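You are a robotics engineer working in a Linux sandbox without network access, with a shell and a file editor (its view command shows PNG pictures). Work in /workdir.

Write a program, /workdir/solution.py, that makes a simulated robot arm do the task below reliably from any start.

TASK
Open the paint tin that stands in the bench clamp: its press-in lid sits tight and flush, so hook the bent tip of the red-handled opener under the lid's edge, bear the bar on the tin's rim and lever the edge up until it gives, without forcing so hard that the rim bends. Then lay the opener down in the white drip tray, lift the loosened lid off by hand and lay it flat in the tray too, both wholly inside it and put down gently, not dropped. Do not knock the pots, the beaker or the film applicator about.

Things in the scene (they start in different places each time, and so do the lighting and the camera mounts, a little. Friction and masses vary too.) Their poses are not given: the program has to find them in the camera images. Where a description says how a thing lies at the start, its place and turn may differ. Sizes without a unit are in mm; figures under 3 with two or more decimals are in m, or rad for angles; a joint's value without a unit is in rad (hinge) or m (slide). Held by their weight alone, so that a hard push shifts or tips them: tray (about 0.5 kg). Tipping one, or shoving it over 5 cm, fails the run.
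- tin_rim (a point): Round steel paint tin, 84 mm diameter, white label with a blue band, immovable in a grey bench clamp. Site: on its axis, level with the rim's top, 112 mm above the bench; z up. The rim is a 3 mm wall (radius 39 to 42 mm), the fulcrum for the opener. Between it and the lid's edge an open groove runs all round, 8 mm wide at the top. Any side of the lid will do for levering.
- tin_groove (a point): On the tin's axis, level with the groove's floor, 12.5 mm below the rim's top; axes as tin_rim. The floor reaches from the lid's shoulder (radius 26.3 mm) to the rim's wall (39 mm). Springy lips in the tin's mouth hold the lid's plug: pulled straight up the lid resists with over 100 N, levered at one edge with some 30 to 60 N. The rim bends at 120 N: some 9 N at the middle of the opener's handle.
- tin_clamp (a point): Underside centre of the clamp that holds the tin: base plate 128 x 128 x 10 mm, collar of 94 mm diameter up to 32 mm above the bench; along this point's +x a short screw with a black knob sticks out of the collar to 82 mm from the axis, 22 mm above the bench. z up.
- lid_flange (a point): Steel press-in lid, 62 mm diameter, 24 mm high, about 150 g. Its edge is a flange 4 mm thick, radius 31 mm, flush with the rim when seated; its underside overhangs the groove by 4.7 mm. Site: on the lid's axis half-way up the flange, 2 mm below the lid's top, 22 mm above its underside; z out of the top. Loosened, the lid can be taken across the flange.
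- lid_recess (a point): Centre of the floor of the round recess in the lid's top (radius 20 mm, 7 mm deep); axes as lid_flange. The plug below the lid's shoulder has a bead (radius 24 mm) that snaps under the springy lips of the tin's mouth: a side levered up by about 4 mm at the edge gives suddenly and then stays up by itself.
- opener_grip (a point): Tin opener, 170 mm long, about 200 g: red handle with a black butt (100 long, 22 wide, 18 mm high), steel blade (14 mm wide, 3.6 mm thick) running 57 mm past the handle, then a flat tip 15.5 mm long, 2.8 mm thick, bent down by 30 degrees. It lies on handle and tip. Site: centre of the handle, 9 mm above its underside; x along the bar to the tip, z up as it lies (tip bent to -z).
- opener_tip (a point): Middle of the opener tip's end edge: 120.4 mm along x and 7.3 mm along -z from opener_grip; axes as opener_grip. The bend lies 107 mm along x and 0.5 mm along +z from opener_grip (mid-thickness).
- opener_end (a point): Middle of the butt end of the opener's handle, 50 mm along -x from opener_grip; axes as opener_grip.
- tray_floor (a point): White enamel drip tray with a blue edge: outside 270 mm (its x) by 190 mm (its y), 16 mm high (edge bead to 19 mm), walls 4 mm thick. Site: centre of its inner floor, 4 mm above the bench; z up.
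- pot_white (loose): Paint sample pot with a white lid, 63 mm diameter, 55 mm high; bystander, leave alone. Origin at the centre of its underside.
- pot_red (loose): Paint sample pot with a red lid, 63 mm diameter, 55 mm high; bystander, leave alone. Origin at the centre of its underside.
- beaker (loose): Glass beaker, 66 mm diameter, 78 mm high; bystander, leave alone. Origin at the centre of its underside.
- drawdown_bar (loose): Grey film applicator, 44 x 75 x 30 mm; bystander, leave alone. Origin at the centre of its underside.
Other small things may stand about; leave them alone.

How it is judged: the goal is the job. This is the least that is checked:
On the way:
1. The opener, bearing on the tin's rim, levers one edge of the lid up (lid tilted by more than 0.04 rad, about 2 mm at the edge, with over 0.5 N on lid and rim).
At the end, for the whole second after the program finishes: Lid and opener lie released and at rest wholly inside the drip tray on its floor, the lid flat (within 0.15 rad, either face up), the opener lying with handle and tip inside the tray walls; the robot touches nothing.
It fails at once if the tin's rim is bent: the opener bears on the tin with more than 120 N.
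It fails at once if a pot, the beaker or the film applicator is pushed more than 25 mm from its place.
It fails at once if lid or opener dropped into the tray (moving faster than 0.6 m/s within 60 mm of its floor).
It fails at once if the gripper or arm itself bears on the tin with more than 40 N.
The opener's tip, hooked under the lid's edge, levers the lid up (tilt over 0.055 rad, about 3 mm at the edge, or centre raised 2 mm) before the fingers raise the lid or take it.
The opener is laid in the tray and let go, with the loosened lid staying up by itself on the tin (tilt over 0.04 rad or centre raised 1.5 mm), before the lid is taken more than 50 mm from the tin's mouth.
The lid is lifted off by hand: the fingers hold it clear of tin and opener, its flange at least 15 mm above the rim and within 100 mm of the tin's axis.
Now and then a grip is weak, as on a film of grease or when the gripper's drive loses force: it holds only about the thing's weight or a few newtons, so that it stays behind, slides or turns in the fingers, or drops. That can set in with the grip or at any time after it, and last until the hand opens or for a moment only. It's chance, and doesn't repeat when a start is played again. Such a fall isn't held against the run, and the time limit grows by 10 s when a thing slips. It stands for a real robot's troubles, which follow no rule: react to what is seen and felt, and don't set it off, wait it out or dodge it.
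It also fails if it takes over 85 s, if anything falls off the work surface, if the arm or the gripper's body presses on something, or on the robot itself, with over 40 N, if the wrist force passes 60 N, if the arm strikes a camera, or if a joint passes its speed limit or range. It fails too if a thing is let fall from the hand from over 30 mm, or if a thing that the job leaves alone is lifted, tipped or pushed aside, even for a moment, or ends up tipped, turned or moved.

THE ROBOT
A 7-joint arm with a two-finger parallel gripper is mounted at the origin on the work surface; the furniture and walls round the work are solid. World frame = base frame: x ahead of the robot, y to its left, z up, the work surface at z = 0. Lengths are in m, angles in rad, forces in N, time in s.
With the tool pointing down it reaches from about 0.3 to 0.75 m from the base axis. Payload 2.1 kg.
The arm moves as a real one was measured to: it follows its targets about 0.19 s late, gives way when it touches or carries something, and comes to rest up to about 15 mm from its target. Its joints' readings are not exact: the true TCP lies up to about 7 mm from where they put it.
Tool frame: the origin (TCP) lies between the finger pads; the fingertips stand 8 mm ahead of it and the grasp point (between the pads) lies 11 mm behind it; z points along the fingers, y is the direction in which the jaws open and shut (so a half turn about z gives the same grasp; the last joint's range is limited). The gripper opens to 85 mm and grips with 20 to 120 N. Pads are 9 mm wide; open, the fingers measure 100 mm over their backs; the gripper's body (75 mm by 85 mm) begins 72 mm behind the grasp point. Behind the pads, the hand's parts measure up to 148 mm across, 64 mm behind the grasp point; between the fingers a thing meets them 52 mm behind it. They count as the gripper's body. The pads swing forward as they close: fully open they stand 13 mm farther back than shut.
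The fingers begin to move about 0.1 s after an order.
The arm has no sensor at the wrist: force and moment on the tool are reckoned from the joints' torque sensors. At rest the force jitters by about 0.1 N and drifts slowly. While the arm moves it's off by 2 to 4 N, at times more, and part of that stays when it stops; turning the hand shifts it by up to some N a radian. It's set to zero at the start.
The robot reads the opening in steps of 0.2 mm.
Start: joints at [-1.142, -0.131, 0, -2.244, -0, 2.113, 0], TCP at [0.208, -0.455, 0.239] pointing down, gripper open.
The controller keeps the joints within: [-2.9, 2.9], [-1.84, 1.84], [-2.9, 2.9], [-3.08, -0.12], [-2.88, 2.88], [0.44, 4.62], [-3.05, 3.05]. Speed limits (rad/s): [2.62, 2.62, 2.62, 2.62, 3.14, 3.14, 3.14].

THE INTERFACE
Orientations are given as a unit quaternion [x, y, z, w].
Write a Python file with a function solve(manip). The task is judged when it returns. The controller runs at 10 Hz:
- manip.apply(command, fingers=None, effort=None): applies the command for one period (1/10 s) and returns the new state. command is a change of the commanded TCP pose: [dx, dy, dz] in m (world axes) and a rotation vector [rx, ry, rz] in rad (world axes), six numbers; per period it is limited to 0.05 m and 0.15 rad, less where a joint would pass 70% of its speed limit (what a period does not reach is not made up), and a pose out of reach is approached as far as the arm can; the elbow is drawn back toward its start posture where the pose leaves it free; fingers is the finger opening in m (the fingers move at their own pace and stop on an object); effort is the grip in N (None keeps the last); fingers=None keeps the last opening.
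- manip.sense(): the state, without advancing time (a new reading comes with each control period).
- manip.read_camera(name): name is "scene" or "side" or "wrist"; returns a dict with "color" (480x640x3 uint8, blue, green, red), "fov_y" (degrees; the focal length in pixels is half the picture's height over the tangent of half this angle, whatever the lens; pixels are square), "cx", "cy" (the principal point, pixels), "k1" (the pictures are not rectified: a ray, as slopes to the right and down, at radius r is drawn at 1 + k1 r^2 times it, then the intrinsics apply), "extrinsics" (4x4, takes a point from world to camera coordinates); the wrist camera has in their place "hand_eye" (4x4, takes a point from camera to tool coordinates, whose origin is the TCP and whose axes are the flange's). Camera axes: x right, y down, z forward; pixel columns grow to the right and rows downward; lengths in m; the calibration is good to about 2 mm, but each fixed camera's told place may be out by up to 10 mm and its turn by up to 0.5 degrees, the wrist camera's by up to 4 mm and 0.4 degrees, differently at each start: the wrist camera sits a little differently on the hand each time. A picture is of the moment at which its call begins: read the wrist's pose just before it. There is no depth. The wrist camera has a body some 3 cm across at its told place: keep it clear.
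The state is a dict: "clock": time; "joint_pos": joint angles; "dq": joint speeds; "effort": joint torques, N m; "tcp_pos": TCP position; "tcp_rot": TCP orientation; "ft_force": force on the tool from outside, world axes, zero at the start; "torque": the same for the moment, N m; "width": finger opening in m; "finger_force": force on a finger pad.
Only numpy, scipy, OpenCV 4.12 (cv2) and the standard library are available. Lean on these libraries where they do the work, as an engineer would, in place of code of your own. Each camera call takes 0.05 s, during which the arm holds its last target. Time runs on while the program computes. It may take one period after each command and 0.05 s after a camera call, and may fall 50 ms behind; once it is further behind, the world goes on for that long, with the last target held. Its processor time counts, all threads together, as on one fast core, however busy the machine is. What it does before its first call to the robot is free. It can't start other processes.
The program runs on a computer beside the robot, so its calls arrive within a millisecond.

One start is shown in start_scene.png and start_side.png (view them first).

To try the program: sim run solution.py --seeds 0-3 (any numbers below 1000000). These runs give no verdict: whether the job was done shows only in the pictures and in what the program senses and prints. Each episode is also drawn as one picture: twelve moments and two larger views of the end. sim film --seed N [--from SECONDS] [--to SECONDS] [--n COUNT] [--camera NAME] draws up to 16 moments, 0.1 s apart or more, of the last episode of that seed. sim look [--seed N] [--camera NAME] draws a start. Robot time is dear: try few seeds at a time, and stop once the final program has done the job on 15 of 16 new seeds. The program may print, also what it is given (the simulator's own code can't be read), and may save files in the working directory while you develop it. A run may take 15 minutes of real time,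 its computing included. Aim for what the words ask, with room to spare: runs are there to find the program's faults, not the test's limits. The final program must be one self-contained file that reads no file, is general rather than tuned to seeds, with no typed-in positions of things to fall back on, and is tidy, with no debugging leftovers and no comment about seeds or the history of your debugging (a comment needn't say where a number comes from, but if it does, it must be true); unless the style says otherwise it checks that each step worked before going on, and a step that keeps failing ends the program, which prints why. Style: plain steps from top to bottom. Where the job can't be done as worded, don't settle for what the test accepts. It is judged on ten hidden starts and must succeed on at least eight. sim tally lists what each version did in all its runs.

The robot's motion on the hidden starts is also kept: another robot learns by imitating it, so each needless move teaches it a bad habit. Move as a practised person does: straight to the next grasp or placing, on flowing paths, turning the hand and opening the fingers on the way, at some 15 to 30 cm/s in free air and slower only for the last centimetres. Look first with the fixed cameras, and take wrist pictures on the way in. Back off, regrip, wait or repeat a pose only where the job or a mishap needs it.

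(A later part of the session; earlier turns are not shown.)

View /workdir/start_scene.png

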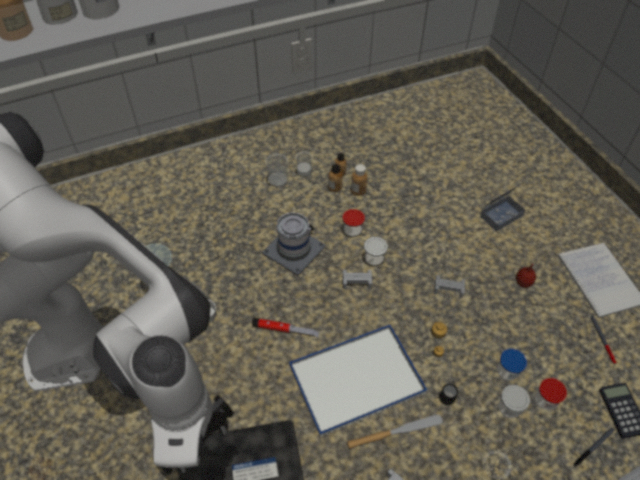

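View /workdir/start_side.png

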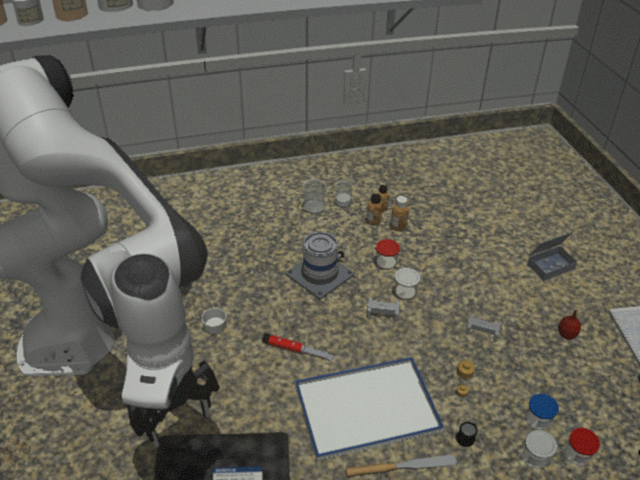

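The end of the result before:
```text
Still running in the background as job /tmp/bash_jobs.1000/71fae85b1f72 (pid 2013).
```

```bash
cd /workdir; kill -- -$(cat /tmp/bash_jobs.1000/71fae85b1f72/pid); sed '/^SEG=/,$d' fit2.py > fitlib.py; sed -i 's/from fit2/from fitlib/' t.py; OMP_NUM_THREADS=1 timeout 100 python3 t.py
```

```text
e ['4.9:j7 0.99', '5.0:j7 0.99', '5.2:j7 1.14', '5.3:j7 1.06'] 
 [-1.14 -0.13 -0.11 -2.35 -0.32  1.95 -0.  ] [ 0.21  0.54  0.42 -2.01  1.17  2.4   2.21]
f [] 
 [-1.14 -0.14 -0.2  -2.34 -0.74  1.8  -1.29] [ 0.3   0.55  0.37 -1.58  1.06  2.92  2.17]
g ['4.5:j7 0.92', '4.9:j5 1.12', '5.0:j4 1.14', '5.1:j4 1.10', '5.2:j4 1.01', '5.3:j4 0.86', '5.5:j4 1.02'] 
 [-1.14 -0.28 -0.   -2.75 -0.36  1.84 -0.  ] [ 0.21  0.57  0.42 -1.59  1.52  3.02  2.22]
0.2 [-1.14 -0.13  0.   -2.24  0.    2.11 -0.  ] [ -0.74   4.29   0.51   1.7   -3.68 -11.64]
0.5 [-1.14 -0.13  0.01 -2.26  0.    2.11  0.04] [  7.66  21.96   4.79   7.35 -17.48 -31.3 ]
0.8 [-1.11 -0.17  0.06 -2.33  0.03  2.11  0.22] [ -2.91  12.08   2.86   5.2  -17.19 -38.32]
1.1 [-1.06 -0.22  0.13 -2.43  0.1   2.1   0.48] [  2.4    3.86   2.62 -22.41 -32.04 -38.16]
1.4 [-0.97 -0.26  0.2  -2.53  0.24  2.15  0.78] [ -2.     1.4    2.82 -16.18 -26.1  -36.63]
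1.7 [-0.85 -0.28  0.28 -2.64  0.44  2.27  1.06] [ -0.16  -2.21   3.25 -17.28 -23.35 -30.34]
2.0 [-0.67 -0.27  0.36 -2.74  0.72  2.48  1.3 ] [  8.11   4.15 -10.24   4.33   2.56 -15.28]
2.4 [-0.46 -0.15  0.42 -2.75  0.99  2.72  1.45] [ 23.6   -0.24   6.08  11.36 -41.73 -40.13]
2.7 [-0.35 -0.06  0.42 -2.71  1.17  2.85  1.44] [  5.42 -16.2  -11.45  -8.96  -5.7   -0.43]
3.0 [-0.32  0.09  0.4  -2.64  1.33  2.92  1.26] [ 12.02   4.62  -6.55 -16.6  -14.09   0.05]
3.4 [-0.29  0.21  0.38 -2.57  1.48  2.97  1.09] [  8.28  -5.52   5.23 -17.26 -13.45  -8.83]
3.6 [-0.26  0.25  0.35 -2.54  1.51  2.98  1.05] [  0.6    1.79   1.84 -10.    -6.38   1.6 ]
4.0 [-0.22  0.25  0.31 -2.53  1.52  2.98  1.04] [-3.95  5.86  3.13 21.48  0.26 -9.68]
4.3 [-0.19  0.23  0.28 -2.55  1.5   2.96  1.07] [ -5.23   1.77  35.23   4.8  -23.22  -2.55]
4.7 [-0.17  0.03  0.23 -2.63  1.14  2.87  1.44] [-12.87   1.62  24.71  12.63 -25.44 -11.34]
5.0 [-0.21 -0.21  0.22 -2.63  0.67  2.63  1.86] [54.67 13.15 13.03 15.73 24.3  42.36]
5.3 [-0.28 -0.05  0.31 -2.2   0.15  2.24  2.14] [ 32.66  13.53 -13.67 -16.4   52.13  43.61]
5.7 [-0.14  0.31  0.31 -1.74 -0.27  1.92  2.22] [ -2.1  -11.42  20.85 -19.22  19.71  -7.91]
6.0 [-0.05  0.4   0.27 -1.62 -0.36  1.84  2.22] [ 15.3   -6.56  14.18 -42.14   9.05  36.28]
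6.3 [-0.01  0.41  0.22 -1.62 -0.36  1.84  2.22] [ 19.21  -3.57  11.35 -32.7   -3.37  28.13]
6.7 [ 0.02  0.42  0.18 -1.62 -0.36  1.85  2.22] [ 17.5    2.41  12.95 -15.07   0.84  33.38]
7.0 [ 0.05  0.42  0.15 -1.62 -0.36  1.85  2.21] [17.5   3.67 10.38  2.22  1.94 24.75]
7.2 [ 0.07  0.42  0.12 -1.62 -0.34  1.86  2.2 ] [16.13  6.84 11.31  9.08  4.15 20.88]
7.5 [ 0.09  0.42  0.1  -1.62 -0.33  1.86  2.19] [16.95  2.04  8.9  -7.85  1.16 27.82]
7.8 [ 0.11  0.42  0.07 -1.62 -0.32  1.87  2.19] [11.23  1.9   2.49 -7.5  13.49 26.14]
8.2 [ 0.13  0.44  0.05 -1.62 -0.31  1.9   2.19] [  7.73  -2.95  10.69 -14.97   8.76  20.19]
8.4 [ 0.15  0.44  0.04 -1.62 -0.31  1.9   2.19] [ 9.46  3.2  -2.47 -0.6   7.58 24.35]
8.8 [ 0.15  0.44  0.02 -1.62 -0.29  1.91  2.18] [ 0.46 -0.16  5.64  5.8   3.32 29.4 ]
9.1 [ 0.15  0.41  0.   -1.67 -0.25  1.96  2.15] [-0.63 -1.1   9.23  8.36  5.11 26.07]
9.3 [ 0.11  0.37 -0.   -1.75 -0.17  2.05  2.08] [ 0.27  0.89 11.63  2.99 -3.36 26.28]
9.7 [ 0.06  0.34 -0.   -1.84 -0.04  2.16  1.97] [ 1.61  1.71 13.35 -2.03 -9.8  29.34]
10.0 [-0.03  0.32  0.02 -1.93  0.16  2.28  1.77] [  6.64   3.62  14.55 -21.7  -16.15  25.5 ]
10.3 [-0.12  0.32  0.06 -2.    0.38  2.34  1.56] [ 13.85   0.48   6.38  -8.92 -22.06  20.92]
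10.7 [-0.24  0.36  0.13 -2.02  0.63  2.36  1.3 ] [ 15.17   1.78  11.48 -25.78 -14.42  14.72]
10.9 [-0.34  0.41  0.18 -2.02  0.8   2.34  1.12] [ 17.5    0.61   8.29   3.36 -19.75  26.19]
11.3 [-0.43  0.48  0.23 -2.    0.94  2.29  0.95] [ 18.76   0.85  12.71 -11.39 -21.04  15.91]
11.6 [-0.49  0.54  0.27 -1.98  1.    2.24  0.87] [ 17.19  -1.63  12.84  -7.91 -25.81  11.77]
11.9 [-0.51  0.57  0.28 -1.97  1.02  2.22  0.84] [ 15.63  -3.72  11.31  -9.33 -30.83  12.66]
12.2 [-0.52  0.57  0.29 -1.97  1.02  2.22  0.83] [ 10.26  -4.74  12.77 -13.14 -16.57  24.65]
12.6 [-0.54  0.57  0.29 -1.97  1.02  2.22  0.83] [ -2.47  -2.01  22.46 -68.43  13.23  27.22]
12.8 [-0.54  0.51  0.27 -1.99  0.92  2.23  0.91] [ -0.03   2.33  20.05 -78.38   7.27   8.37]
13.2 [-0.45  0.37  0.23 -2.02  0.73  2.28  1.13] [ -4.7  -12.6    7.07 -75.16  18.35  -8.  ]
13.5 [-0.42  0.28  0.2  -2.09  0.66  2.33  1.26] [ -9.64  -6.98  14.5  -22.29  -2.4  -56.41]
13.8 [-0.42  0.15  0.15 -2.28  0.75  2.49  1.39] [  4.22   5.27  16.2  -27.22   9.94 -20.52]
14.2 [-0.42  0.07  0.14 -2.46  0.88  2.73  1.58] [ 17.85  -0.84  -2.37 -13.37  23.13 -11.23]
14.4 [-0.4   0.16  0.15 -2.5   1.08  2.93  1.61] [ 32.61  -6.86  13.91 -25.33 -22.34  36.91]
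14.8 [-0.43  0.28  0.21 -2.44  1.3   3.    1.41] [ 17.99  -9.33  13.85 -26.32   8.66   6.7 ]
15.1 [-0.45  0.33  0.23 -2.4   1.39  3.02  1.31] [  9.78  -5.11  -5.11 -12.61  37.46  12.79]
15.3 [-0.45  0.34  0.23 -2.39  1.43  3.02  1.28] [ 2.94 -1.15  2.57 -5.49 50.86 15.7 ]
15.7 [-0.45  0.34  0.23 -2.39  1.4   3.02  1.3 ] [  2.55  -2.92   9.34 -14.02  33.68  18.27]
15.9 [-0.45  0.32  0.22 -2.41  1.36  3.01  1.34] [ 3.81  6.28 35.73 -0.76 11.36 15.04]
16.3 [-0.4   0.15  0.15 -2.49  1.03  2.93  1.67] [-3.1   8.42 20.27  2.09 26.85 26.24]
16.6 [-0.38 -0.03  0.12 -2.51  0.64  2.75  2.  ] [28.1   5.45 -2.74 -3.74 36.46 38.53]
16.9 [-0.32 -0.01  0.15 -2.38  0.4   2.57  2.14] [ 24.14  -0.92  -9.16 -19.4   40.44  26.87]
17.2 [-0.23  0.14  0.19 -2.16  0.2   2.42  2.18] [ 26.12  -5.74   7.93 -30.78  19.79  14.31]
17.5 [-0.1   0.3   0.21 -1.9   0.04  2.25  2.19] [ 22.34  -9.07   2.44 -33.52  14.06   8.89]
17.9 [ 0.02  0.44  0.21 -1.68 -0.07  2.13  2.19] [ 14.76 -13.77   6.28 -35.4    7.43  22.37]
18.1 [ 0.05  0.49  0.2  -1.64 -0.09  2.11  2.17] [ 21.68   2.2    1.11 -29.55 -26.73  31.02]
18.4 [ 0.07  0.53  0.18 -1.64 -0.09  2.16  2.16] [ 11.1   -5.75   9.99 -35.61  -3.01  32.65]
```

```bash
cd /workdir; python3 - <<'E'
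s=open('dev.py').read()
def rep(a,b):
    global s
    assert s.count(a)==1,(s.count(a),a); s=s.replace(a,b)
a=s.index("JOINT_STIFFNESS = ");b=s.index("def jacobian")
s=s[:a]+'''JOINT_STIFFNESS, FLANGE_STIFFNESS = [25.0, 19.0, 31.0, 15.5, 22.0, 15.5, 6.2], [200.0] * 3 + [9.0] * 3
JOINT_DAMPING, FLANGE_DAMPING = [3.3, 4.9, 4.1, 4.1, 2.5, 1.6, 0.8], [19.5] * 3 + [1.3] * 3
JOINT_INERTIA, FLANGE_INERTIA = [0.25, 0.3, 0.2, 0.1, 0.04, 0.04, 0.04], [1.9] * 3 + [0.0] * 3
FRICTION = np.array([0.5, 0.5, 0.4, 0.48, 0.68, 0.37, 0.24])
JOINT_STEP = 0.06 * np.array([2.62] * 4 + [3.14] * 3)  # per period, a little under what the controller allows
LAG = 0.19
G = dict(t0=-0.03, tv=0.0, ta=0.05, ka=1., lead=.1, td=.7, ke=5.5, eps=.008, mix=.3, fc=1., f13=.3, kp=.55, k13=.65, kd=.055, ki=.06, cl=.003)


'''+s[b:]
a=s.index("        J, F = jacobian(joints, p)");b=s.index("        self.sent = displaced(self.sent")
s=s[:a]+'''        J, F = jacobian(joints, p), jacobian(joints, p - FLANGE_TO_TCP * R[:, 2])
        inverse = np.linalg.pinv(J)
        stiffness, damping, inertia = (np.diag(joint) + F.T @ np.diag(flange) @ F for joint, flange in (
            (JOINT_STIFFNESS, FLANGE_STIFFNESS), (JOINT_DAMPING, FLANGE_DAMPING), (JOINT_INERTIA, FLANGE_INERTIA)))
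        self.error = twist(self.pose(t - LAG), (p, R))
        error = inverse @ self.error
        drift = inverse @ (self.velocity(t - LAG) - J @ self.state["dq"])
        speed = inverse @ self.velocity(t + G['tv'])
        accel = inverse @ (self.velocity(t + G['ta'] + .05) - self.velocity(t + G['ta'] - .05)) / .1
        self.sliding += G['mix'] * (np.tanh((inverse @ self.velocity(t + G['lead']) + G['ke'] * error + G['td'] * drift) / G['eps']) - self.sliding)
        torque = G['fc'] * np.array([G['f13'],1,G['f13'],1,1,1,1]) * FRICTION * self.sliding + damping @ speed + G['ka'] * inertia @ accel + self.load * J[2]
        if not self.touching:
            self.bias += G['ki'] * np.clip(self.error, -G['cl'], G['cl'])
        offset = self.bias + J @ (np.linalg.solve(stiffness, torque) + G['kp'] * np.array([G['k13'],1,G['k13'],1,1,1,1]) * error + G['kd'] * drift)
        command = twist(displaced(self.pose(t + G['t0']), offset), self.sent)
        self.over = max(np.linalg.norm(command[:3]) / 0.049, np.linalg.norm(command[3:]) / 0.149, *np.abs(inverse @ command) / JOINT_STEP)
        command /= max(1, self.over)
'''+s[b:]
rep("self.moves, self.sliding, self.error = [], np.zeros(7), np.zeros(6)","self.moves, self.sliding, self.error, self.bias = [], np.zeros(7), np.zeros(6), np.zeros(6)\n        self.touching = False")
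rep("return max(0.6 + np.linalg.norm(place - self.goal[:3]) / 0.3, abs(heading - self.goal[3]) / 0.92)","return max(0.7 + np.linalg.norm(place - self.goal[:3]) / 0.27, abs(heading - self.goal[3]) / 0.88,\n                   abs(pitch - self.goal[4]) / 0.38)")
rep("def duration(self, place, heading):","def duration(self, place, heading, pitch):")
rep("self.duration(at_height(place, top), heading)","self.duration(at_height(place, top), heading, pitch)")
rep("arm.duration(place, heading)","arm.duration(place, heading, pitch)")
rep("        top = max(self.goal[2], place[2], over)","        self.touching = False\n        top = max(self.goal[2], place[2], over)")
rep("                self.goal[2] = self.place[2]\n","                self.goal[2], self.touching = self.place[2], True\n")
rep("self.move(0.5 + rise / 0.3, at_height","self.move(0.55 + rise / 0.25, at_height"); rep("delay = 0.25 + rise / 0.6","delay = 0.27 + rise / 0.5")
rep("OPENER_SPOT, LID_SPOT = np.array([-0.040, 0.030, 0.0]), np.array([0.045, -0.040, 0.0])","OPENER_SPOT, LID_SPOT = np.array([-0.055, -0.020, 0.0]), np.array([0.070, -0.030, 0.0])")
rep("azimuth(tray.centre) + max(tray.turn + rad(10) - azimuth(tray.centre), rad(15)), 0.0)","tray.turn + rad(38), 0.0)")
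open('dev.py','w').write(s)
E
cat > harness.py <<'E'
"""Offline: fitted arm model, true-value vision, no contact. Checks joint limits/speeds and tracking."""
import numpy as np, time, sys, types, io, contextlib
from plant import fk,ik,dyn,mats,advance,dt
from scipy.spatial.transform import Rotation as Rot
import dev as D
from dev import rad,UP,along,azimuth
PS=[np.load('d/p2.npy'),np.load('d/p_f.npy')]
LIM=np.array([2.62]*4+[3.14]*3)*.07
LO=np.array([-2.9,-1.84,-2.9,-3.08,-2.88,.44,-3.05]);HI=np.array([2.9,1.84,2.9,-.12,2.88,4.62,3.05])
class Fake:
    def __init__(s,rng):
        w=rng.uniform(.3,1);s.p=PS[0]*(1-w)+PS[1]*w;s.p[7:14]*=rng.uniform(.8,1.2,7)
        s.q0=np.array([-1.142,-.131,0,-2.244,0,2.113,0]);s.q=s.q0.copy();s.qd=s.q.copy();s.v=np.zeros(7);s.t=0;s.load=0;s.kt=[-1];s.kv=[s.q];s.rng=rng;s.Q=[];s.clip=0;s.cmd=[];s.st=None
    def sense(s):
        if s.st is None:
            x=fk(s.q)[0];s.st=dict(clock=s.t,joint_pos=s.q,dq=s.v+s.rng.normal(0,.002,7),tcp_pos=x[0],tcp_rot=Rot.from_matrix(x[1]).as_quat(),width=.05,ft_force=np.zeros(3))
        return s.st
    def adv(s,T):
        ts=np.arange(s.t+dt/2,s.t+T,dt);kv=np.array(s.kv[-6:]);us=np.array([np.interp(ts,s.kt[-6:],kv[:,j]) for j in range(7)]).T
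        s.q,s.v=advance(s.q,s.v,us,mats(dyn(s.q),s.p),s.p[7:14],s.load);s.t+=T;s.st=None
    def apply(s,c,**k):
        p=s.p;old=s.qd;n=ik(old,D.displaced(fk(old)[0],c),s.q0,np.array([0,.065,.07,.065,.065,.065,0]))
        r=(np.abs(n-old)/LIM).max();s.clip=max(s.clip,r);s.qd=np.clip(old+(n-old)/max(1,r),LO,HI);s.Q.append(s.qd);s.cmd.append(c)
        s.kt+=[s.t+p[14],s.t+p[14]+p[15]];s.kv+=[old,s.qd];s.adv(.1);return s.sense()
def episode(a):
    G,seed=a;D.G.update(G);rng=np.random.default_rng(seed);m=Fake(rng);arm=D.Arm(m);n=lambda s:rng.normal(0,s,3)
    op=D.Pose(np.r_[rng.uniform(.42,.62),rng.uniform(-.08,.07),.009],rng.uniform(0,6.28),0);tin=np.r_[rng.uniform(.54,.69),rng.uniform(.1,.29),.112]
    tray=D.Tray(np.r_[rng.uniform(.48,.64),rng.uniform(-.31,-.16),0],rng.uniform(-.2,.2))
    E={};over=[0];tick=arm.tick;rec=[None,None]
    def tk():
        tick();over[0]=max(over[0],arm.over)
        x=arm.pose(m.t-D.LAG);p,R=arm.tcp;pt=arm.point if rec[1] is None else rec[1];e=(x[0]+x[1]@pt-p-R@pt)*1000
        E.setdefault('all',[]).append(e)
        if rec[0]: E.setdefault(rec[0],[]).append(e)
    arm.tick=tk;look=lambda:m.adv(.05)
    pl,h,pi=D.above_opener(op,tin);arm.move(arm.duration(pl,h,pi),pl+n(.006),h,pi);arm.run(1.05);look();arm.run(.55);look()
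    g=D.on_opener(op,D.GRIP);arm.move(1.1,g+n(.001));arm.run(.7);look();arm.move(.5,g);arm.run(.25);rec[0]='grasp';arm.wait(.3);rec[0]=None;arm.wait(.1);look()
    m.load=rng.uniform(3.4,4.8);arm.load=2.1;R=D.hand_rot(0,pi).T;hold=D.Hold(-R@D.GRIP,R,None);lean=-pi;h=azimuth(tin)+D.LEVER_SIDE
    arm.travel(D.aim_tip(arm,hold,tin,h,.034,.03)+n(.004),h,D.ENTRY_PITCH-lean)
    for w in(.4,.3,.3):arm.wait(w);look()
    arm.run(.5);look();arm.move(.9,D.aim_tip(arm,hold,tin,h,.034,.012)+n(.0015));arm.run(.55);look();arm.move(.6,D.aim_tip(arm,hold,tin,h,.034,.008));arm.run(.55)
    arm.move(1.3,arm.goal[:3]-.026*UP);arm.wait(.5);rec[:]='entry',D.in_hand(hold,D.TIP);arm.wait(.6);rec[:]=None,None;arm.run(.1)
    arm.touching=True;arm.steer_by(D.in_hand(hold,D.HEEL));arm.move(4.2,pitch=D.END_PITCH-lean);rec[0]='stroke';arm.wait(2.5);look();arm.wait(.7);look();arm.run(.15);rec[0]=None
    u=along(h);arm.move(.7,arm.goal[:3]-.018*u);arm.move(1.1,arm.goal[:3]-.025*u+.025*UP,pitch=rad(-8)-lean,delay=.45);arm.run(.45);look()
    sp=tray.centre+D.bar_rot(tray.turn,0)@D.OPENER_SPOT+.013*UP;h2=tray.turn+rad(38)
    arm.travel(sp+D.hand_rot(h2,-lean)@(arm.point-hold.origin)+.008*UP,h2,-lean);arm.wait(.8);look();arm.run(.55);arm.move(1,arm.goal[:3]-.02*UP);rec[0]='land';arm.wait(.7);rec[0]=None
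    arm.goal,arm.moves=arm.planned(m.t),[];m.load=arm.load=0;arm.wait(.4);arm.steer_by(np.zeros(3))
    arm.travel(tin+.063*UP,h,0);arm.wait(.4);look();arm.run(.45);look();arm.move(1.1,tin+.01*UP+n(.002));arm.run(.55);arm.move(1,arm.goal[:3]-.02*UP);rec[0]='land';arm.wait(.8);rec[0]=None
    Q=np.array(m.Q);E={k:np.array(v) for k,v in E.items()}
    return dict(E=E,clip=m.clip,over=over[0],marg=np.minimum(Q-LO,HI-Q).min(0),q5=np.abs(Q[:,4]).max(),q6=Q[:,5].max(),jit=np.abs(np.diff(np.array(m.cmd)[:,:3],2,axis=0)).mean()*1000,rel=np.degrees((op.heading-azimuth(op.origin))%6.283),r=np.hypot(*op.origin[:2]),T=m.t)
def cost(G,pool,seeds):
    r=pool.map(episode,[(G,s) for s in seeds]);rms={k:np.mean([np.sqrt((x['E'][k]**2).sum(1).mean()) for x in r]) for k in('grasp','entry','stroke','land','all')}
    j=np.mean([x['jit'] for x in r]);return .5*rms['grasp']+1.5*rms['entry']+rms['stroke']+.7*rms['land']+.15*rms['all']+.5*j,{k:round(float(v),2) for k,v in rms.items()},round(float(j),2)
if __name__=='__main__':
    from multiprocessing import Pool
    np.set_printoptions(precision=2,suppress=True,linewidth=200);pool=Pool(4);G=dict(D.G)
    if sys.argv[1]=='check':
        for x in sorted(pool.map(episode,[(G,s) for s in range(100,100+int(sys.argv[2]))]),key=lambda x:x['rel']):
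            print('rel %3.0f r %.2f clip %.2f over %.2f q5 %.2f q6 %.2f T %.1f'%(x['rel'],x['r'],x['clip'],x['over'],x['q5'],x['q6'],x['T']),'margin j%d %.2f'%(x['marg'].argmin()+1,x['marg'].min()),{k:round(float(np.linalg.norm(v,axis=1).max()),1) for k,v in x['E'].items()})
    else:
        S=range(8);best=cost(G,pool,S);print(best);rng=np.random.default_rng(1);t0=time.time()
        while time.time()-t0<float(sys.argv[2]):
            H={k:(v if rng.random()>.3 else v+rng.normal(0,.015 if k in('t0','tv') else .04) if k in('t0','tv','ta','lead') else v*np.exp(rng.normal(0,.3))) for k,v in G.items()};H['mix']=min(H['mix'],1);H['fc']=min(H['fc'],1.05);H['ki']=max(H['ki'],.04);H['cl']=max(H['cl'],.003)
            c=cost(H,pool,S)
            if c[0]<best[0]: best,G=c,H
        print(best,{k:round(float(v),3) for k,v in G.items()},cost(G,pool,range(50,62)))
E
export OMP_NUM_THREADS=1 OPENBLAS_NUM_THREADS=1; time timeout 600 python3 harness.py check 40
```

```text
rel   6 r 0.43 clip 2.36 over 19.12 q5 2.41 q6 3.20 T 22.6 margin j4 0.12 {'all': 116.0, 'grasp': 2.9, 'entry': 15.2, 'stroke': 17.9, 'land': 13.5}
rel   9 r 0.47 clip 1.78 over 14.63 q5 2.19 q6 3.23 T 21.0 margin j4 0.22 {'all': 96.2, 'grasp': 2.1, 'entry': 7.5, 'stroke': 12.2, 'land': 8.5}
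rel  25 r 0.62 clip 0.63 over 0.73 q5 1.01 q6 3.13 T 21.9 margin j4 0.63 {'all': 8.6, 'grasp': 1.2, 'entry': 2.3, 'stroke': 4.3, 'land': 3.2}
rel  26 r 0.44 clip 1.05 over 4.03 q5 1.95 q6 3.06 T 22.6 margin j4 0.23 {'all': 47.1, 'grasp': 3.1, 'entry': 2.4, 'stroke': 4.4, 'land': 2.9}
rel  27 r 0.44 clip 0.98 over 3.83 q5 1.94 q6 3.05 T 22.3 margin j4 0.19 {'all': 40.1, 'grasp': 1.9, 'entry': 2.0, 'stroke': 4.4, 'land': 2.5}
rel  30 r 0.49 clip 0.77 over 1.42 q5 1.61 q6 3.07 T 22.8 margin j4 0.37 {'all': 9.8, 'grasp': 1.3, 'entry': 1.6, 'stroke': 4.1, 'land': 2.7}
rel  53 r 0.62 clip 0.46 over 0.76 q5 1.07 q6 2.83 T 23.1 margin j4 0.69 {'all': 6.6, 'grasp': 1.6, 'entry': 2.0, 'stroke': 4.5, 'land': 2.4}
rel  69 r 0.46 clip 0.52 over 0.74 q5 1.04 q6 2.78 T 21.2 margin j4 0.49 {'all': 6.0, 'grasp': 1.6, 'entry': 2.0, 'stroke': 4.8, 'land': 2.9}
rel  72 r 0.50 clip 0.47 over 0.79 q5 1.11 q6 2.70 T 22.9 margin j4 0.61 {'all': 6.9, 'grasp': 1.5, 'entry': 1.9, 'stroke': 5.0, 'land': 2.2}
rel  77 r 0.55 clip 0.47 over 0.76 q5 1.05 q6 2.63 T 22.7 margin j4 0.65 {'all': 6.6, 'grasp': 0.8, 'entry': 2.4, 'stroke': 5.0, 'land': 2.3}
rel  82 r 0.52 clip 0.46 over 0.72 q5 1.16 q6 2.76 T 22.0 margin j4 0.64 {'all': 6.9, 'grasp': 1.1, 'entry': 1.0, 'stroke': 5.8, 'land': 1.9}
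rel  88 r 0.54 clip 0.46 over 0.71 q5 1.12 q6 2.56 T 21.6 margin j4 0.68 {'all': 7.7, 'grasp': 2.7, 'entry': 1.6, 'stroke': 4.1, 'land': 2.8}
rel  96 r 0.55 clip 0.49 over 0.77 q5 1.11 q6 2.86 T 21.2 margin j4 0.69 {'all': 6.2, 'grasp': 1.3, 'entry': 2.0, 'stroke': 4.9, 'land': 2.9}
rel  97 r 0.51 clip 0.54 over 0.75 q5 0.98 q6 2.76 T 21.8 margin j4 0.68 {'all': 7.0, 'grasp': 1.0, 'entry': 2.1, 'stroke': 4.3, 'land': 2.8}
rel  98 r 0.52 clip 0.52 over 0.74 q5 1.04 q6 2.58 T 22.2 margin j4 0.71 {'all': 6.9, 'grasp': 0.9, 'entry': 2.4, 'stroke': 5.1, 'land': 2.7}
rel 114 r 0.59 clip 0.54 over 0.70 q5 1.14 q6 2.52 T 22.0 margin j4 0.74 {'all': 7.1, 'grasp': 1.0, 'entry': 1.3, 'stroke': 4.1, 'land': 1.7}
rel 117 r 0.62 clip 0.56 over 0.72 q5 1.14 q6 2.73 T 22.2 margin j4 0.58 {'all': 6.5, 'grasp': 1.4, 'entry': 1.8, 'stroke': 4.2, 'land': 2.1}
rel 123 r 0.57 clip 0.60 over 0.71 q5 1.15 q6 2.58 T 22.4 margin j4 0.72 {'all': 7.7, 'grasp': 1.3, 'entry': 1.7, 'stroke': 4.2, 'land': 2.2}
rel 123 r 0.52 clip 0.63 over 0.78 q5 1.01 q6 2.63 T 22.7 margin j4 0.64 {'all': 7.0, 'grasp': 1.1, 'entry': 2.8, 'stroke': 4.1, 'land': 3.9}
rel 130 r 0.54 clip 0.66 over 0.73 q5 1.09 q6 2.77 T 22.0 margin j4 0.74 {'all': 6.2, 'grasp': 1.1, 'entry': 2.1, 'stroke': 4.7, 'land': 2.1}
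rel 140 r 0.43 clip 0.73 over 0.79 q5 1.09 q6 2.64 T 22.7 margin j4 0.60 {'all': 7.7, 'grasp': 1.0, 'entry': 2.2, 'stroke': 4.4, 'land': 2.5}
rel 151 r 0.48 clip 0.80 over 0.82 q5 1.10 q6 2.61 T 22.5 margin j4 0.63 {'all': 7.5, 'grasp': 1.7, 'entry': 2.2, 'stroke': 5.2, 'land': 2.9}
rel 158 r 0.43 clip 0.83 over 0.85 q5 1.16 q6 2.60 T 22.5 margin j4 0.67 {'all': 7.8, 'grasp': 1.1, 'entry': 1.6, 'stroke': 5.6, 'land': 2.4}
rel 173 r 0.53 clip 0.82 over 1.03 q5 1.06 q6 2.78 T 21.8 margin j4 0.65 {'all': 6.2, 'grasp': 2.3, 'entry': 1.2, 'stroke': 5.0, 'land': 3.0}
rel 179 r 0.52 clip 0.93 over 1.06 q5 1.06 q6 2.61 T 22.4 margin j4 0.73 {'all': 7.3, 'grasp': 1.5, 'entry': 1.2, 'stroke': 4.6, 'land': 2.6}
rel 213 r 0.52 clip 0.80 over 0.94 q5 1.18 q6 2.73 T 22.1 margin j4 0.69 {'all': 7.6, 'grasp': 1.8, 'entry': 0.8, 'stroke': 5.4, 'land': 2.1}
rel 214 r 0.49 clip 0.80 over 0.94 q5 1.14 q6 2.70 T 23.6 margin j4 0.61 {'all': 6.8, 'grasp': 1.5, 'entry': 0.5, 'stroke': 4.5, 'land': 2.0}
rel 217 r 0.54 clip 0.80 over 0.94 q5 1.03 q6 2.71 T 22.8 margin j4 0.72 {'all': 6.2, 'grasp': 2.1, 'entry': 0.6, 'stroke': 4.0, 'land': 2.2}
rel 222 r 0.48 clip 0.74 over 0.92 q5 1.12 q6 2.79 T 22.6 margin j4 0.58 {'all': 7.3, 'grasp': 2.4, 'entry': 1.0, 'stroke': 4.2, 'land': 3.1}
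rel 222 r 0.61 clip 0.76 over 0.93 q5 1.10 q6 2.57 T 22.6 margin j4 0.78 {'all': 7.0, 'grasp': 2.2, 'entry': 0.7, 'stroke': 3.8, 'land': 2.5}
rel 233 r 0.45 clip 0.77 over 0.92 q5 1.13 q6 2.62 T 22.4 margin j4 0.62 {'all': 7.8, 'grasp': 1.8, 'entry': 1.1, 'stroke': 4.3, 'land': 2.0}
rel 251 r 0.52 clip 0.81 over 0.96 q5 1.10 q6 2.61 T 23.6 margin j4 0.57 {'all': 8.2, 'grasp': 1.0, 'entry': 0.7, 'stroke': 5.0, 'land': 1.8}
rel 258 r 0.55 clip 0.75 over 0.99 q5 1.09 q6 2.74 T 23.2 margin j4 0.70 {'all': 6.5, 'grasp': 2.0, 'entry': 0.8, 'stroke': 4.4, 'land': 2.6}
rel 260 r 0.49 clip 0.73 over 1.02 q5 1.07 q6 2.49 T 23.7 margin j4 0.68 {'all': 8.7, 'grasp': 1.6, 'entry': 0.4, 'stroke': 3.9, 'land': 2.2}
rel 268 r 0.48 clip 0.79 over 1.01 q5 1.10 q6 2.66 T 23.5 margin j4 0.65 {'all': 8.2, 'grasp': 1.5, 'entry': 0.7, 'stroke': 4.9, 'land': 3.4}
rel 283 r 0.57 clip 0.76 over 0.93 q5 1.14 q6 2.50 T 25.7 margin j4 0.65 {'all': 6.3, 'grasp': 1.9, 'entry': 0.6, 'stroke': 5.2, 'land': 2.3}
rel 298 r 0.52 clip 0.72 over 0.92 q5 1.08 q6 2.71 T 25.9 margin j4 0.63 {'all': 6.5, 'grasp': 1.6, 'entry': 1.9, 'stroke': 4.2, 'land': 2.7}
rel 298 r 0.46 clip 0.73 over 0.92 q5 1.26 q6 2.86 T 25.1 margin j4 0.44 {'all': 6.2, 'grasp': 1.4, 'entry': 0.7, 'stroke': 4.8, 'land': 3.3}
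rel 305 r 0.55 clip 0.69 over 0.92 q5 1.11 q6 2.73 T 26.2 margin j4 0.63 {'all': 7.2, 'grasp': 1.1, 'entry': 1.8, 'stroke': 3.8, 'land': 2.3}
rel 351 r 0.48 clip 2.15 over 10.39 q5 2.09 q6 3.18 T 27.2 margin j4 0.20 {'all': 88.2, 'grasp': 3.1, 'entry': 13.4, 'stroke': 16.4, 'land': 13.4}

real	0m9.309s
user	0m28.883s
sys	0m0.215s
```

```bash
cd /workdir; python3 - <<'E'
s=open('dev.py').read()
def rep(a,b):
    global s
    assert s.count(a)==1,(s.count(a),a); s=s.replace(a,b)
rep("rad(25), rad(15)","rad(25), rad(10)")
rep('''    roomy = np.hypot(*(opener.origin - 0.035 * along(heading) - tin)[:2]) > 0.1
    return opener.origin + 0.08 * UP - 0.02 * along(heading), heading, -(LEAN if roomy else SMALL_LEAN)''','''    near_tin = np.hypot(*(opener.origin - 0.035 * along(heading) - tin)[:2]) < 0.1
    near_base = np.hypot(*opener.origin[:2]) < 0.6 and np.cos(heading - azimuth(opener.origin)) > 0.6
    lean = SMALL_LEAN if near_tin or near_base else LEAN
    return opener.origin + 0.08 * UP - 0.02 * along(heading), heading, -lean''')
rep("abs(heading - self.goal[3]) / 0.88","abs(heading - self.goal[3]) / 0.85")
open('dev.py','w').write(s)
E
export OMP_NUM_THREADS=1 OPENBLAS_NUM_THREADS=1; timeout 600 python3 harness.py check 120 | awk '$2<60||$2>300'; timeout 1500 python3 harness.py tune 800
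```

```text
rel   1 r 0.54 clip 1.02 over 1.01 q5 0.89 q6 2.92 T 21.7 margin j7 0.00 {'all': 12.1, 'grasp': 0.7, 'entry': 8.1, 'stroke': 10.9, 'land': 10.1}
rel   1 r 0.47 clip 0.96 over 1.03 q5 0.98 q6 3.01 T 21.8 margin j7 0.00 {'all': 12.9, 'grasp': 1.0, 'entry': 5.9, 'stroke': 9.4, 'land': 8.4}
rel   6 r 0.43 clip 0.90 over 0.97 q5 0.85 q6 3.07 T 22.6 margin j7 0.00 {'all': 9.3, 'grasp': 1.1, 'entry': 4.3, 'stroke': 8.2, 'land': 5.3}
rel   7 r 0.50 clip 0.99 over 1.03 q5 0.96 q6 2.97 T 22.1 margin j7 0.00 {'all': 12.3, 'grasp': 1.0, 'entry': 5.5, 'stroke': 9.9, 'land': 7.6}
rel   9 r 0.47 clip 0.88 over 0.86 q5 1.00 q6 3.01 T 21.0 margin j7 0.00 {'all': 14.1, 'grasp': 0.9, 'entry': 11.9, 'stroke': 13.0, 'land': 13.0}
rel  10 r 0.43 clip 0.93 over 0.99 q5 0.78 q6 3.07 T 22.8 margin j7 0.00 {'all': 10.6, 'grasp': 1.0, 'entry': 2.6, 'stroke': 6.4, 'land': 5.5}
rel  10 r 0.61 clip 0.71 over 0.90 q5 1.04 q6 3.25 T 22.8 margin j7 0.28 {'all': 6.9, 'grasp': 0.7, 'entry': 2.2, 'stroke': 5.3, 'land': 3.0}
rel  14 r 0.51 clip 0.91 over 0.91 q5 0.83 q6 2.96 T 22.0 margin j7 0.03 {'all': 9.6, 'grasp': 1.4, 'entry': 2.3, 'stroke': 5.4, 'land': 2.7}
rel  14 r 0.61 clip 0.67 over 0.81 q5 1.18 q6 3.23 T 22.0 margin j7 0.42 {'all': 9.3, 'grasp': 1.4, 'entry': 1.6, 'stroke': 4.8, 'land': 2.3}
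rel  21 r 0.46 clip 0.80 over 0.84 q5 1.04 q6 3.02 T 21.8 margin j7 0.29 {'all': 9.6, 'grasp': 1.3, 'entry': 1.1, 'stroke': 5.0, 'land': 2.6}
rel  25 r 0.46 clip 0.81 over 0.87 q5 1.02 q6 3.01 T 22.0 margin j4 0.36 {'all': 9.3, 'grasp': 1.2, 'entry': 1.4, 'stroke': 4.6, 'land': 1.6}
rel  25 r 0.62 clip 0.63 over 0.73 q5 1.01 q6 3.13 T 21.9 margin j4 0.63 {'all': 8.6, 'grasp': 1.2, 'entry': 2.3, 'stroke': 4.3, 'land': 3.2}
rel  26 r 0.44 clip 0.85 over 0.89 q5 0.78 q6 3.03 T 22.6 margin j4 0.32 {'all': 8.7, 'grasp': 1.3, 'entry': 2.4, 'stroke': 4.3, 'land': 3.0}
rel  27 r 0.44 clip 0.73 over 0.79 q5 0.95 q6 3.04 T 22.3 margin j4 0.24 {'all': 10.1, 'grasp': 1.5, 'entry': 2.0, 'stroke': 5.3, 'land': 3.7}
rel  30 r 0.49 clip 0.76 over 0.80 q5 0.96 q6 2.95 T 22.8 margin j4 0.42 {'all': 8.0, 'grasp': 1.0, 'entry': 2.0, 'stroke': 4.3, 'land': 3.1}
rel  32 r 0.51 clip 0.75 over 0.79 q5 1.02 q6 2.93 T 22.1 margin j4 0.45 {'all': 9.2, 'grasp': 1.7, 'entry': 1.7, 'stroke': 4.8, 'land': 2.2}
rel  34 r 0.59 clip 0.80 over 0.89 q5 0.76 q6 2.79 T 22.9 margin j7 0.54 {'all': 6.7, 'grasp': 1.5, 'entry': 2.2, 'stroke': 3.7, 'land': 3.0}
rel  35 r 0.47 clip 0.65 over 0.81 q5 0.97 q6 2.97 T 21.3 margin j4 0.33 {'all': 10.3, 'grasp': 1.2, 'entry': 1.8, 'stroke': 4.7, 'land': 3.2}
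rel  35 r 0.46 clip 0.79 over 0.83 q5 0.83 q6 2.99 T 22.6 margin j4 0.31 {'all': 8.5, 'grasp': 1.6, 'entry': 2.1, 'stroke': 5.0, 'land': 3.0}
rel  42 r 0.59 clip 0.65 over 0.78 q5 0.81 q6 2.77 T 22.7 margin j4 0.57 {'all': 7.3, 'grasp': 1.5, 'entry': 2.1, 'stroke': 4.6, 'land': 3.4}
rel  43 r 0.55 clip 0.65 over 0.74 q5 0.89 q6 2.83 T 21.7 margin j4 0.53 {'all': 7.0, 'grasp': 1.2, 'entry': 2.3, 'stroke': 5.4, 'land': 3.4}
rel  43 r 0.55 clip 0.69 over 0.76 q5 0.84 q6 2.82 T 22.0 margin j4 0.58 {'all': 8.4, 'grasp': 1.0, 'entry': 2.6, 'stroke': 4.6, 'land': 2.3}
rel  47 r 0.43 clip 0.61 over 0.78 q5 0.97 q6 2.97 T 22.1 margin j4 0.33 {'all': 8.9, 'grasp': 1.0, 'entry': 1.7, 'stroke': 4.9, 'land': 2.6}
rel  53 r 0.62 clip 0.46 over 0.76 q5 1.07 q6 2.83 T 23.1 margin j4 0.69 {'all': 6.6, 'grasp': 1.6, 'entry': 2.0, 'stroke': 4.5, 'land': 2.4}
rel  58 r 0.59 clip 0.49 over 0.77 q5 1.01 q6 2.79 T 22.8 margin j4 0.63 {'all': 7.9, 'grasp': 1.2, 'entry': 2.5, 'stroke': 3.9, 'land': 3.2}
rel  58 r 0.58 clip 0.44 over 0.78 q5 1.17 q6 2.83 T 21.9 margin j4 0.69 {'all': 7.2, 'grasp': 1.3, 'entry': 1.0, 'stroke': 6.0, 'land': 2.6}
rel 302 r 0.44 clip 0.70 over 0.89 q5 1.33 q6 2.73 T 26.2 margin j4 0.35 {'all': 6.8, 'grasp': 1.6, 'entry': 0.9, 'stroke': 4.6, 'land': 2.1}
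rel 305 r 0.55 clip 0.67 over 0.88 q5 1.11 q6 2.73 T 26.5 margin j4 0.63 {'all': 7.4, 'grasp': 0.8, 'entry': 1.2, 'stroke': 3.7, 'land': 2.5}
rel 311 r 0.58 clip 0.90 over 1.00 q5 0.97 q6 2.73 T 25.6 margin j4 0.64 {'all': 6.1, 'grasp': 1.3, 'entry': 1.2, 'stroke': 4.4, 'land': 3.4}
rel 312 r 0.46 clip 0.86 over 0.93 q5 0.94 q6 2.88 T 26.0 margin j4 0.33 {'all': 8.3, 'grasp': 1.6, 'entry': 1.6, 'stroke': 4.7, 'land': 2.1}
rel 320 r 0.47 clip 0.86 over 0.94 q5 0.99 q6 2.92 T 26.4 margin j4 0.32 {'all': 6.5, 'grasp': 1.1, 'entry': 2.6, 'stroke': 4.8, 'land': 2.2}
rel 321 r 0.55 clip 0.93 over 1.07 q5 0.97 q6 2.82 T 26.9 margin j4 0.58 {'all': 6.8, 'grasp': 1.1, 'entry': 1.9, 'stroke': 5.4, 'land': 2.8}
rel 323 r 0.62 clip 0.70 over 0.88 q5 1.15 q6 2.88 T 27.6 margin j4 0.62 {'all': 7.0, 'grasp': 1.0, 'entry': 0.7, 'stroke': 3.8, 'land': 2.2}
rel 335 r 0.59 clip 0.88 over 0.97 q5 0.84 q6 2.79 T 27.9 margin j7 0.46 {'all': 8.1, 'grasp': 1.2, 'entry': 1.0, 'stroke': 5.0, 'land': 3.5}
rel 336 r 0.53 clip 0.87 over 0.95 q5 0.91 q6 2.89 T 26.7 margin j7 0.43 {'all': 7.5, 'grasp': 1.1, 'entry': 0.9, 'stroke': 5.7, 'land': 2.5}
rel 340 r 0.45 clip 0.89 over 1.00 q5 0.72 q6 3.03 T 28.7 margin j4 0.27 {'all': 6.8, 'grasp': 0.6, 'entry': 1.4, 'stroke': 4.7, 'land': 2.9}
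rel 345 r 0.57 clip 0.90 over 0.98 q5 0.97 q6 2.85 T 27.1 margin j7 0.25 {'all': 6.7, 'grasp': 1.4, 'entry': 1.5, 'stroke': 5.1, 'land': 3.4}
rel 346 r 0.58 clip 0.88 over 0.95 q5 1.02 q6 2.85 T 28.0 margin j7 0.22 {'all': 7.4, 'grasp': 0.9, 'entry': 0.9, 'stroke': 5.4, 'land': 2.6}
rel 347 r 0.43 clip 0.90 over 0.99 q5 0.82 q6 3.06 T 28.0 margin j7 0.21 {'all': 6.4, 'grasp': 0.9, 'entry': 1.6, 'stroke': 4.8, 'land': 2.3}
rel 350 r 0.60 clip 0.86 over 0.94 q5 0.74 q6 2.81 T 28.2 margin j7 0.14 {'all': 6.0, 'grasp': 1.4, 'entry': 1.1, 'stroke': 4.4, 'land': 2.8}
rel 351 r 0.48 clip 0.85 over 0.92 q5 1.00 q6 3.01 T 27.5 margin j7 0.10 {'all': 6.1, 'grasp': 1.3, 'entry': 2.6, 'stroke': 5.1, 'land': 2.9}
rel 352 r 0.44 clip 0.93 over 1.25 q5 0.73 q6 3.06 T 27.8 margin j7 0.10 {'all': 5.6, 'grasp': 1.0, 'entry': 1.6, 'stroke': 3.8, 'land': 2.6}
rel 356 r 0.57 clip 0.95 over 1.14 q5 0.97 q6 2.87 T 28.4 margin j7 0.11 {'all': 6.6, 'grasp': 1.3, 'entry': 2.2, 'stroke': 4.9, 'land': 2.4}
rel 357 r 0.58 clip 0.87 over 0.94 q5 0.82 q6 2.84 T 28.7 margin j7 0.12 {'all': 7.0, 'grasp': 1.5, 'entry': 0.8, 'stroke': 3.9, 'land': 3.1}
(7.518062950984756, {'grasp': 1.37, 'entry': 1.19, 'stroke': 2.63, 'land': 1.68, 'all': 2.72}, 1.68)
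(6.301805840247401, {'grasp': 1.45, 'entry': 0.85, 'stroke': 2.14, 'land': 1.4, 'all': 2.24}, 1.69) {'t0': -0.03, 'tv': 0.014, 'ta': -0.074, 'ka': 0.728, 'lead': 0.065, 'td': 0.228, 'ke': 6.122, 'eps': 0.019, 'mix': 0.368, 'fc': 1.022, 'f13': 1.365, 'kp': 0.639, 'k13': 0.577, 'kd': 0.05, 'ki': 0.197, 'cl': 0.003} (6.969947771331943, {'grasp': 1.78, 'entry': 1.03, 'stroke': 2.35, 'land': 1.45, 'all': 2.23}, 1.68)
```

```bash
cd /workdir; python3 - <<'E'
s=open('dev.py').read()
import re
s=re.sub(r"G = dict\(.*\)","G = dict(t0=-0.03, tv=0.015, ta=-0.07, ka=.73, lead=.065, td=.23, ke=6., eps=.018, mix=.37, fc=1., f13=1.3, kp=.63, k13=.58, kd=.05, ki=.18, cl=.003)",s)
s=s.replace("np.clip((heading - azimuth(place)) % (2 * np.pi), rad(9), rad(351))","np.clip((heading - azimuth(place) - rad(4)) % (2 * np.pi) + rad(4), *WRIST_RANGE)").replace("rad(9), rad(351))","*WRIST_RANGE)").replace("LAG = 0.19\n","LAG = 0.19\nWRIST_RANGE = rad([15, 353])  # headings, from the line robot-hand, that the last joint can take\n")
open('dev.py','w').write(s)
E
cat > t.py <<'E'
from harness import *
np.set_printoptions(precision=1,suppress=True,linewidth=220)
for s in (101,102,103):
    x=episode((dict(D.G),s));e=x['E']['stroke']@D.bar_rot(rad(78),0)
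    print(-e[::2].T,'\n entry',(-x['E']['entry']@D.bar_rot(rad(78),0)).T)
E
export OMP_NUM_THREADS=1; python3 t.py;  timeout 600 python3 harness.py check 120 | awk '$2<22||$2>345'
```

```text
[[-0.6  0.1  1.3  2.4  2.4  2.   2.3  1.6  1.1  1.7  1.6  1.4  1.3  0.8  0.   0.   0.6  1.6  0.6  0.9  0.5]
 [-0.3 -0.5  0.   0.7  1.1  1.2  1.4  1.4  1.2  1.5  2.   2.9  2.4 -0.3  0.7  2.6  0.4  1.   0.6  0.5  1.4]
 [ 0.7  0.  -1.9 -1.1 -0.5 -0.9 -0.8 -0.7 -0.7 -0.6  0.6  2.9  1.1 -1.  -2.8 -2.7 -1.7 -1.1 -1.9 -1.2 -1.5]] 
 entry [[-0.8 -0.9 -1.  -1.1 -1.1 -0.7]
 [-1.  -1.1 -1.2 -1.1 -1.  -0.7]
 [ 0.3 -0.2 -0.5 -0.6 -0.3  0.2]]
[[-0.7 -0.1  1.2  2.4  2.9  2.1  2.   1.8  2.2  2.3  2.5  2.1  2.1  2.1  1.2  0.5  1.3  2.2  1.2  1.7  1.2]
 [-0.3 -0.1  0.5  1.4  2.1  1.9  1.9  2.   2.3  2.2  2.8  3.5  2.9  0.8 -0.1  3.4  1.3  2.   1.5  0.9  1.2]
 [ 1.4  0.5 -1.7 -1.  -0.1 -0.6 -0.5 -0.4 -0.4 -0.1  0.7  2.8  1.4 -0.3 -2.  -2.9 -1.2 -0.8 -2.  -0.8 -1.1]] 
 entry [[-1.1 -0.4 -0.6 -1.  -1.2 -1.1]
 [ 0.2  0.5 -0.2 -0.8 -1.1 -0.9]
 [ 0.9  1.1  0.8  0.2 -0.4 -0.6]]
[[-0.8  0.9  1.4  2.8  2.7  1.6  0.9  0.6  0.8  0.9  1.   1.1  1.2  1.2  1.2  0.3  0.6  1.2 -0.3  0.1  0.1]
 [-0.7  0.4  1.4  2.3  2.7  2.   1.8  1.7  2.   2.2  2.3  2.3  2.3  2.9  2.9  1.8  1.1  0.8  0.9  0.6  1.6]
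 [ 0.6 -0.9 -1.   0.  -0.4 -0.3  0.1 -0.1 -0.1  0.   0.1  0.2  0.4  1.8  2.  -0.5 -0.1  0.6 -1.6 -1.5 -1.5]] 
 entry [[-2.3  0.2  1.9  0.5 -1.7 -2. ]
 [-2.8 -0.4  1.2  0.2 -1.5 -2. ]
 [-0.  -0.1 -0.   0.6  0.9  0.5]]
rel   1 r 0.54 clip 0.87 over 0.96 q5 0.90 q6 2.92 T 27.8 margin j7 0.05 {'all': 6.1, 'grasp': 1.8, 'entry': 1.2, 'stroke': 5.4, 'land': 3.0}
rel   1 r 0.47 clip 0.91 over 0.97 q5 0.98 q6 3.01 T 27.7 margin j7 0.04 {'all': 5.0, 'grasp': 1.3, 'entry': 1.8, 'stroke': 4.9, 'land': 2.9}
rel   6 r 0.43 clip 0.85 over 0.93 q5 0.85 q6 3.07 T 22.6 margin j7 0.15 {'all': 7.3, 'grasp': 2.3, 'entry': 3.0, 'stroke': 5.7, 'land': 2.2}
rel   7 r 0.50 clip 0.96 over 0.98 q5 0.95 q6 2.97 T 22.1 margin j7 0.09 {'all': 6.7, 'grasp': 2.4, 'entry': 1.9, 'stroke': 5.7, 'land': 2.5}
rel   9 r 0.47 clip 0.83 over 0.82 q5 1.00 q6 3.01 T 21.0 margin j7 0.06 {'all': 9.4, 'grasp': 2.4, 'entry': 1.8, 'stroke': 4.2, 'land': 2.9}
rel  10 r 0.43 clip 0.89 over 0.95 q5 0.78 q6 3.06 T 22.8 margin j7 0.13 {'all': 9.6, 'grasp': 2.5, 'entry': 3.7, 'stroke': 4.9, 'land': 2.8}
rel  10 r 0.61 clip 0.69 over 0.89 q5 1.05 q6 3.23 T 22.8 margin j7 0.44 {'all': 5.8, 'grasp': 1.7, 'entry': 2.0, 'stroke': 4.9, 'land': 2.6}
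rel  14 r 0.51 clip 0.90 over 0.91 q5 0.83 q6 2.96 T 22.0 margin j7 0.05 {'all': 8.7, 'grasp': 2.4, 'entry': 3.5, 'stroke': 5.7, 'land': 2.2}
rel  14 r 0.61 clip 0.66 over 0.80 q5 1.18 q6 3.23 T 22.0 margin j7 0.43 {'all': 8.7, 'grasp': 2.3, 'entry': 1.3, 'stroke': 5.4, 'land': 1.7}
rel  21 r 0.46 clip 0.80 over 0.84 q5 1.04 q6 3.02 T 21.8 margin j7 0.29 {'all': 8.0, 'grasp': 2.5, 'entry': 1.0, 'stroke': 4.2, 'land': 2.1}
rel 346 r 0.58 clip 0.88 over 0.96 q5 1.02 q6 2.85 T 28.0 margin j7 0.21 {'all': 4.6, 'grasp': 1.6, 'entry': 1.4, 'stroke': 4.1, 'land': 3.2}
rel 347 r 0.43 clip 0.91 over 0.99 q5 0.82 q6 3.06 T 28.0 margin j7 0.20 {'all': 5.1, 'grasp': 2.7, 'entry': 1.7, 'stroke': 5.1, 'land': 3.2}
rel 350 r 0.60 clip 0.86 over 0.94 q5 0.75 q6 2.81 T 28.2 margin j7 0.14 {'all': 6.1, 'grasp': 1.8, 'entry': 1.1, 'stroke': 4.5, 'land': 2.9}
rel 351 r 0.48 clip 0.85 over 0.92 q5 1.01 q6 3.01 T 27.5 margin j7 0.09 {'all': 4.7, 'grasp': 1.8, 'entry': 1.4, 'stroke': 4.7, 'land': 3.1}
rel 352 r 0.44 clip 0.92 over 1.27 q5 0.73 q6 3.06 T 27.8 margin j7 0.07 {'all': 6.8, 'grasp': 1.5, 'entry': 2.0, 'stroke': 4.1, 'land': 3.0}
rel 356 r 0.57 clip 0.93 over 1.08 q5 0.97 q6 2.87 T 28.6 margin j7 0.06 {'all': 5.2, 'grasp': 1.9, 'entry': 1.9, 'stroke': 4.6, 'land': 2.8}
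rel 357 r 0.58 clip 0.87 over 0.95 q5 0.82 q6 2.85 T 28.8 margin j7 0.07 {'all': 5.0, 'grasp': 1.9, 'entry': 0.5, 'stroke': 4.0, 'land': 3.0}
```

```bash
cd /workdir; cat > t.py <<'E'
from harness import *
from multiprocessing import Pool
if __name__=='__main__':
  pool=Pool(4);G0=dict(D.G)
  for d in ({},dict(ki=.08),dict(f13=.6),dict(f13=.6,ki=.08),dict(f13=.8,ki=.1,td=.6),dict(f13=.8,ki=.1,td=.6,eps=.012),dict(f13=.8,ki=.1,td=.6,eps=.012,kd=.08),dict(f13=.5,ki=.1,td=.6,eps=.012,k13=.4,ta=0),dict(f13=.8,ki=.1,td=1.,eps=.012,ta=-.03,mix=.45),dict(f13=.8,ki=.1,td=.6,eps=.012,kp=.45,k13=.8,ta=-.03)):
    r=pool.map(episode,[({**G0,**d},s) for s in range(200,240)])
    f=lambda k,c:np.percentile([np.linalg.norm(x['E'][k][:,c],axis=1).max() for x in r],[50,95]).round(1)
    print(d,'entry',f('entry',[0,1]),'grasp',f('grasp',[0,1,2]),'stroke',f('stroke',[0,1,2]),'land',f('land',[0,1,2]),'jit %.2f'%np.mean([x['jit'] for x in r]),flush=True)
E
OMP_NUM_THREADS=1 timeout 900 python3 t.py
```

```text
{} entry [1.5 2.2] grasp [1.7 2.3] stroke [4.5 5.3] land [2.5 3.8] jit 1.67
{'ki': 0.08} entry [1.8 2.6] grasp [1.7 2.4] stroke [4.1 4.9] land [2.8 3.7] jit 1.65
{'f13': 0.6} entry [1.3 1.9] grasp [1.5 2.3] stroke [4.7 5.6] land [2.5 4.2] jit 1.65
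{'f13': 0.6, 'ki': 0.08} entry [1.6 2.3] grasp [1.4 2. ] stroke [4.5 5.2] land [2.4 3.7] jit 1.64
{'f13': 0.8, 'ki': 0.1, 'td': 0.6} entry [1.7 2.4] grasp [1.5 2.1] stroke [4.3 5.2] land [2.6 3.8] jit 1.73
{'f13': 0.8, 'ki': 0.1, 'td': 0.6, 'eps': 0.012} entry [1.6 2.4] grasp [1.6 2.3] stroke [4.3 5.2] land [2.7 3.8] jit 1.78
{'f13': 0.8, 'ki': 0.1, 'td': 0.6, 'eps': 0.012, 'kd': 0.08} entry [1.8 2.6] grasp [1.4 2.2] stroke [4.4 5.2] land [2.5 3.6] jit 2.12
{'f13': 0.5, 'ki': 0.1, 'td': 0.6, 'eps': 0.012, 'k13': 0.4, 'ta': 0} entry [1.6 2.3] grasp [1.5 2.1] stroke [4.7 5.5] land [2.5 3.9] jit 1.73
{'f13': 0.8, 'ki': 0.1, 'td': 1.0, 'eps': 0.012, 'ta': -0.03, 'mix': 0.45} entry [1.6 2.5] grasp [1.7 2.7] stroke [4.1 4.8] land [3.2 4. ] jit 2.03
{'f13': 0.8, 'ki': 0.1, 'td': 0.6, 'eps': 0.012, 'kp': 0.45, 'k13': 0.8, 'ta': -0.03} entry [1.7 2.4] grasp [1.6 2.2] stroke [4.5 5.4] land [2.7 3.9] jit 1.71
```

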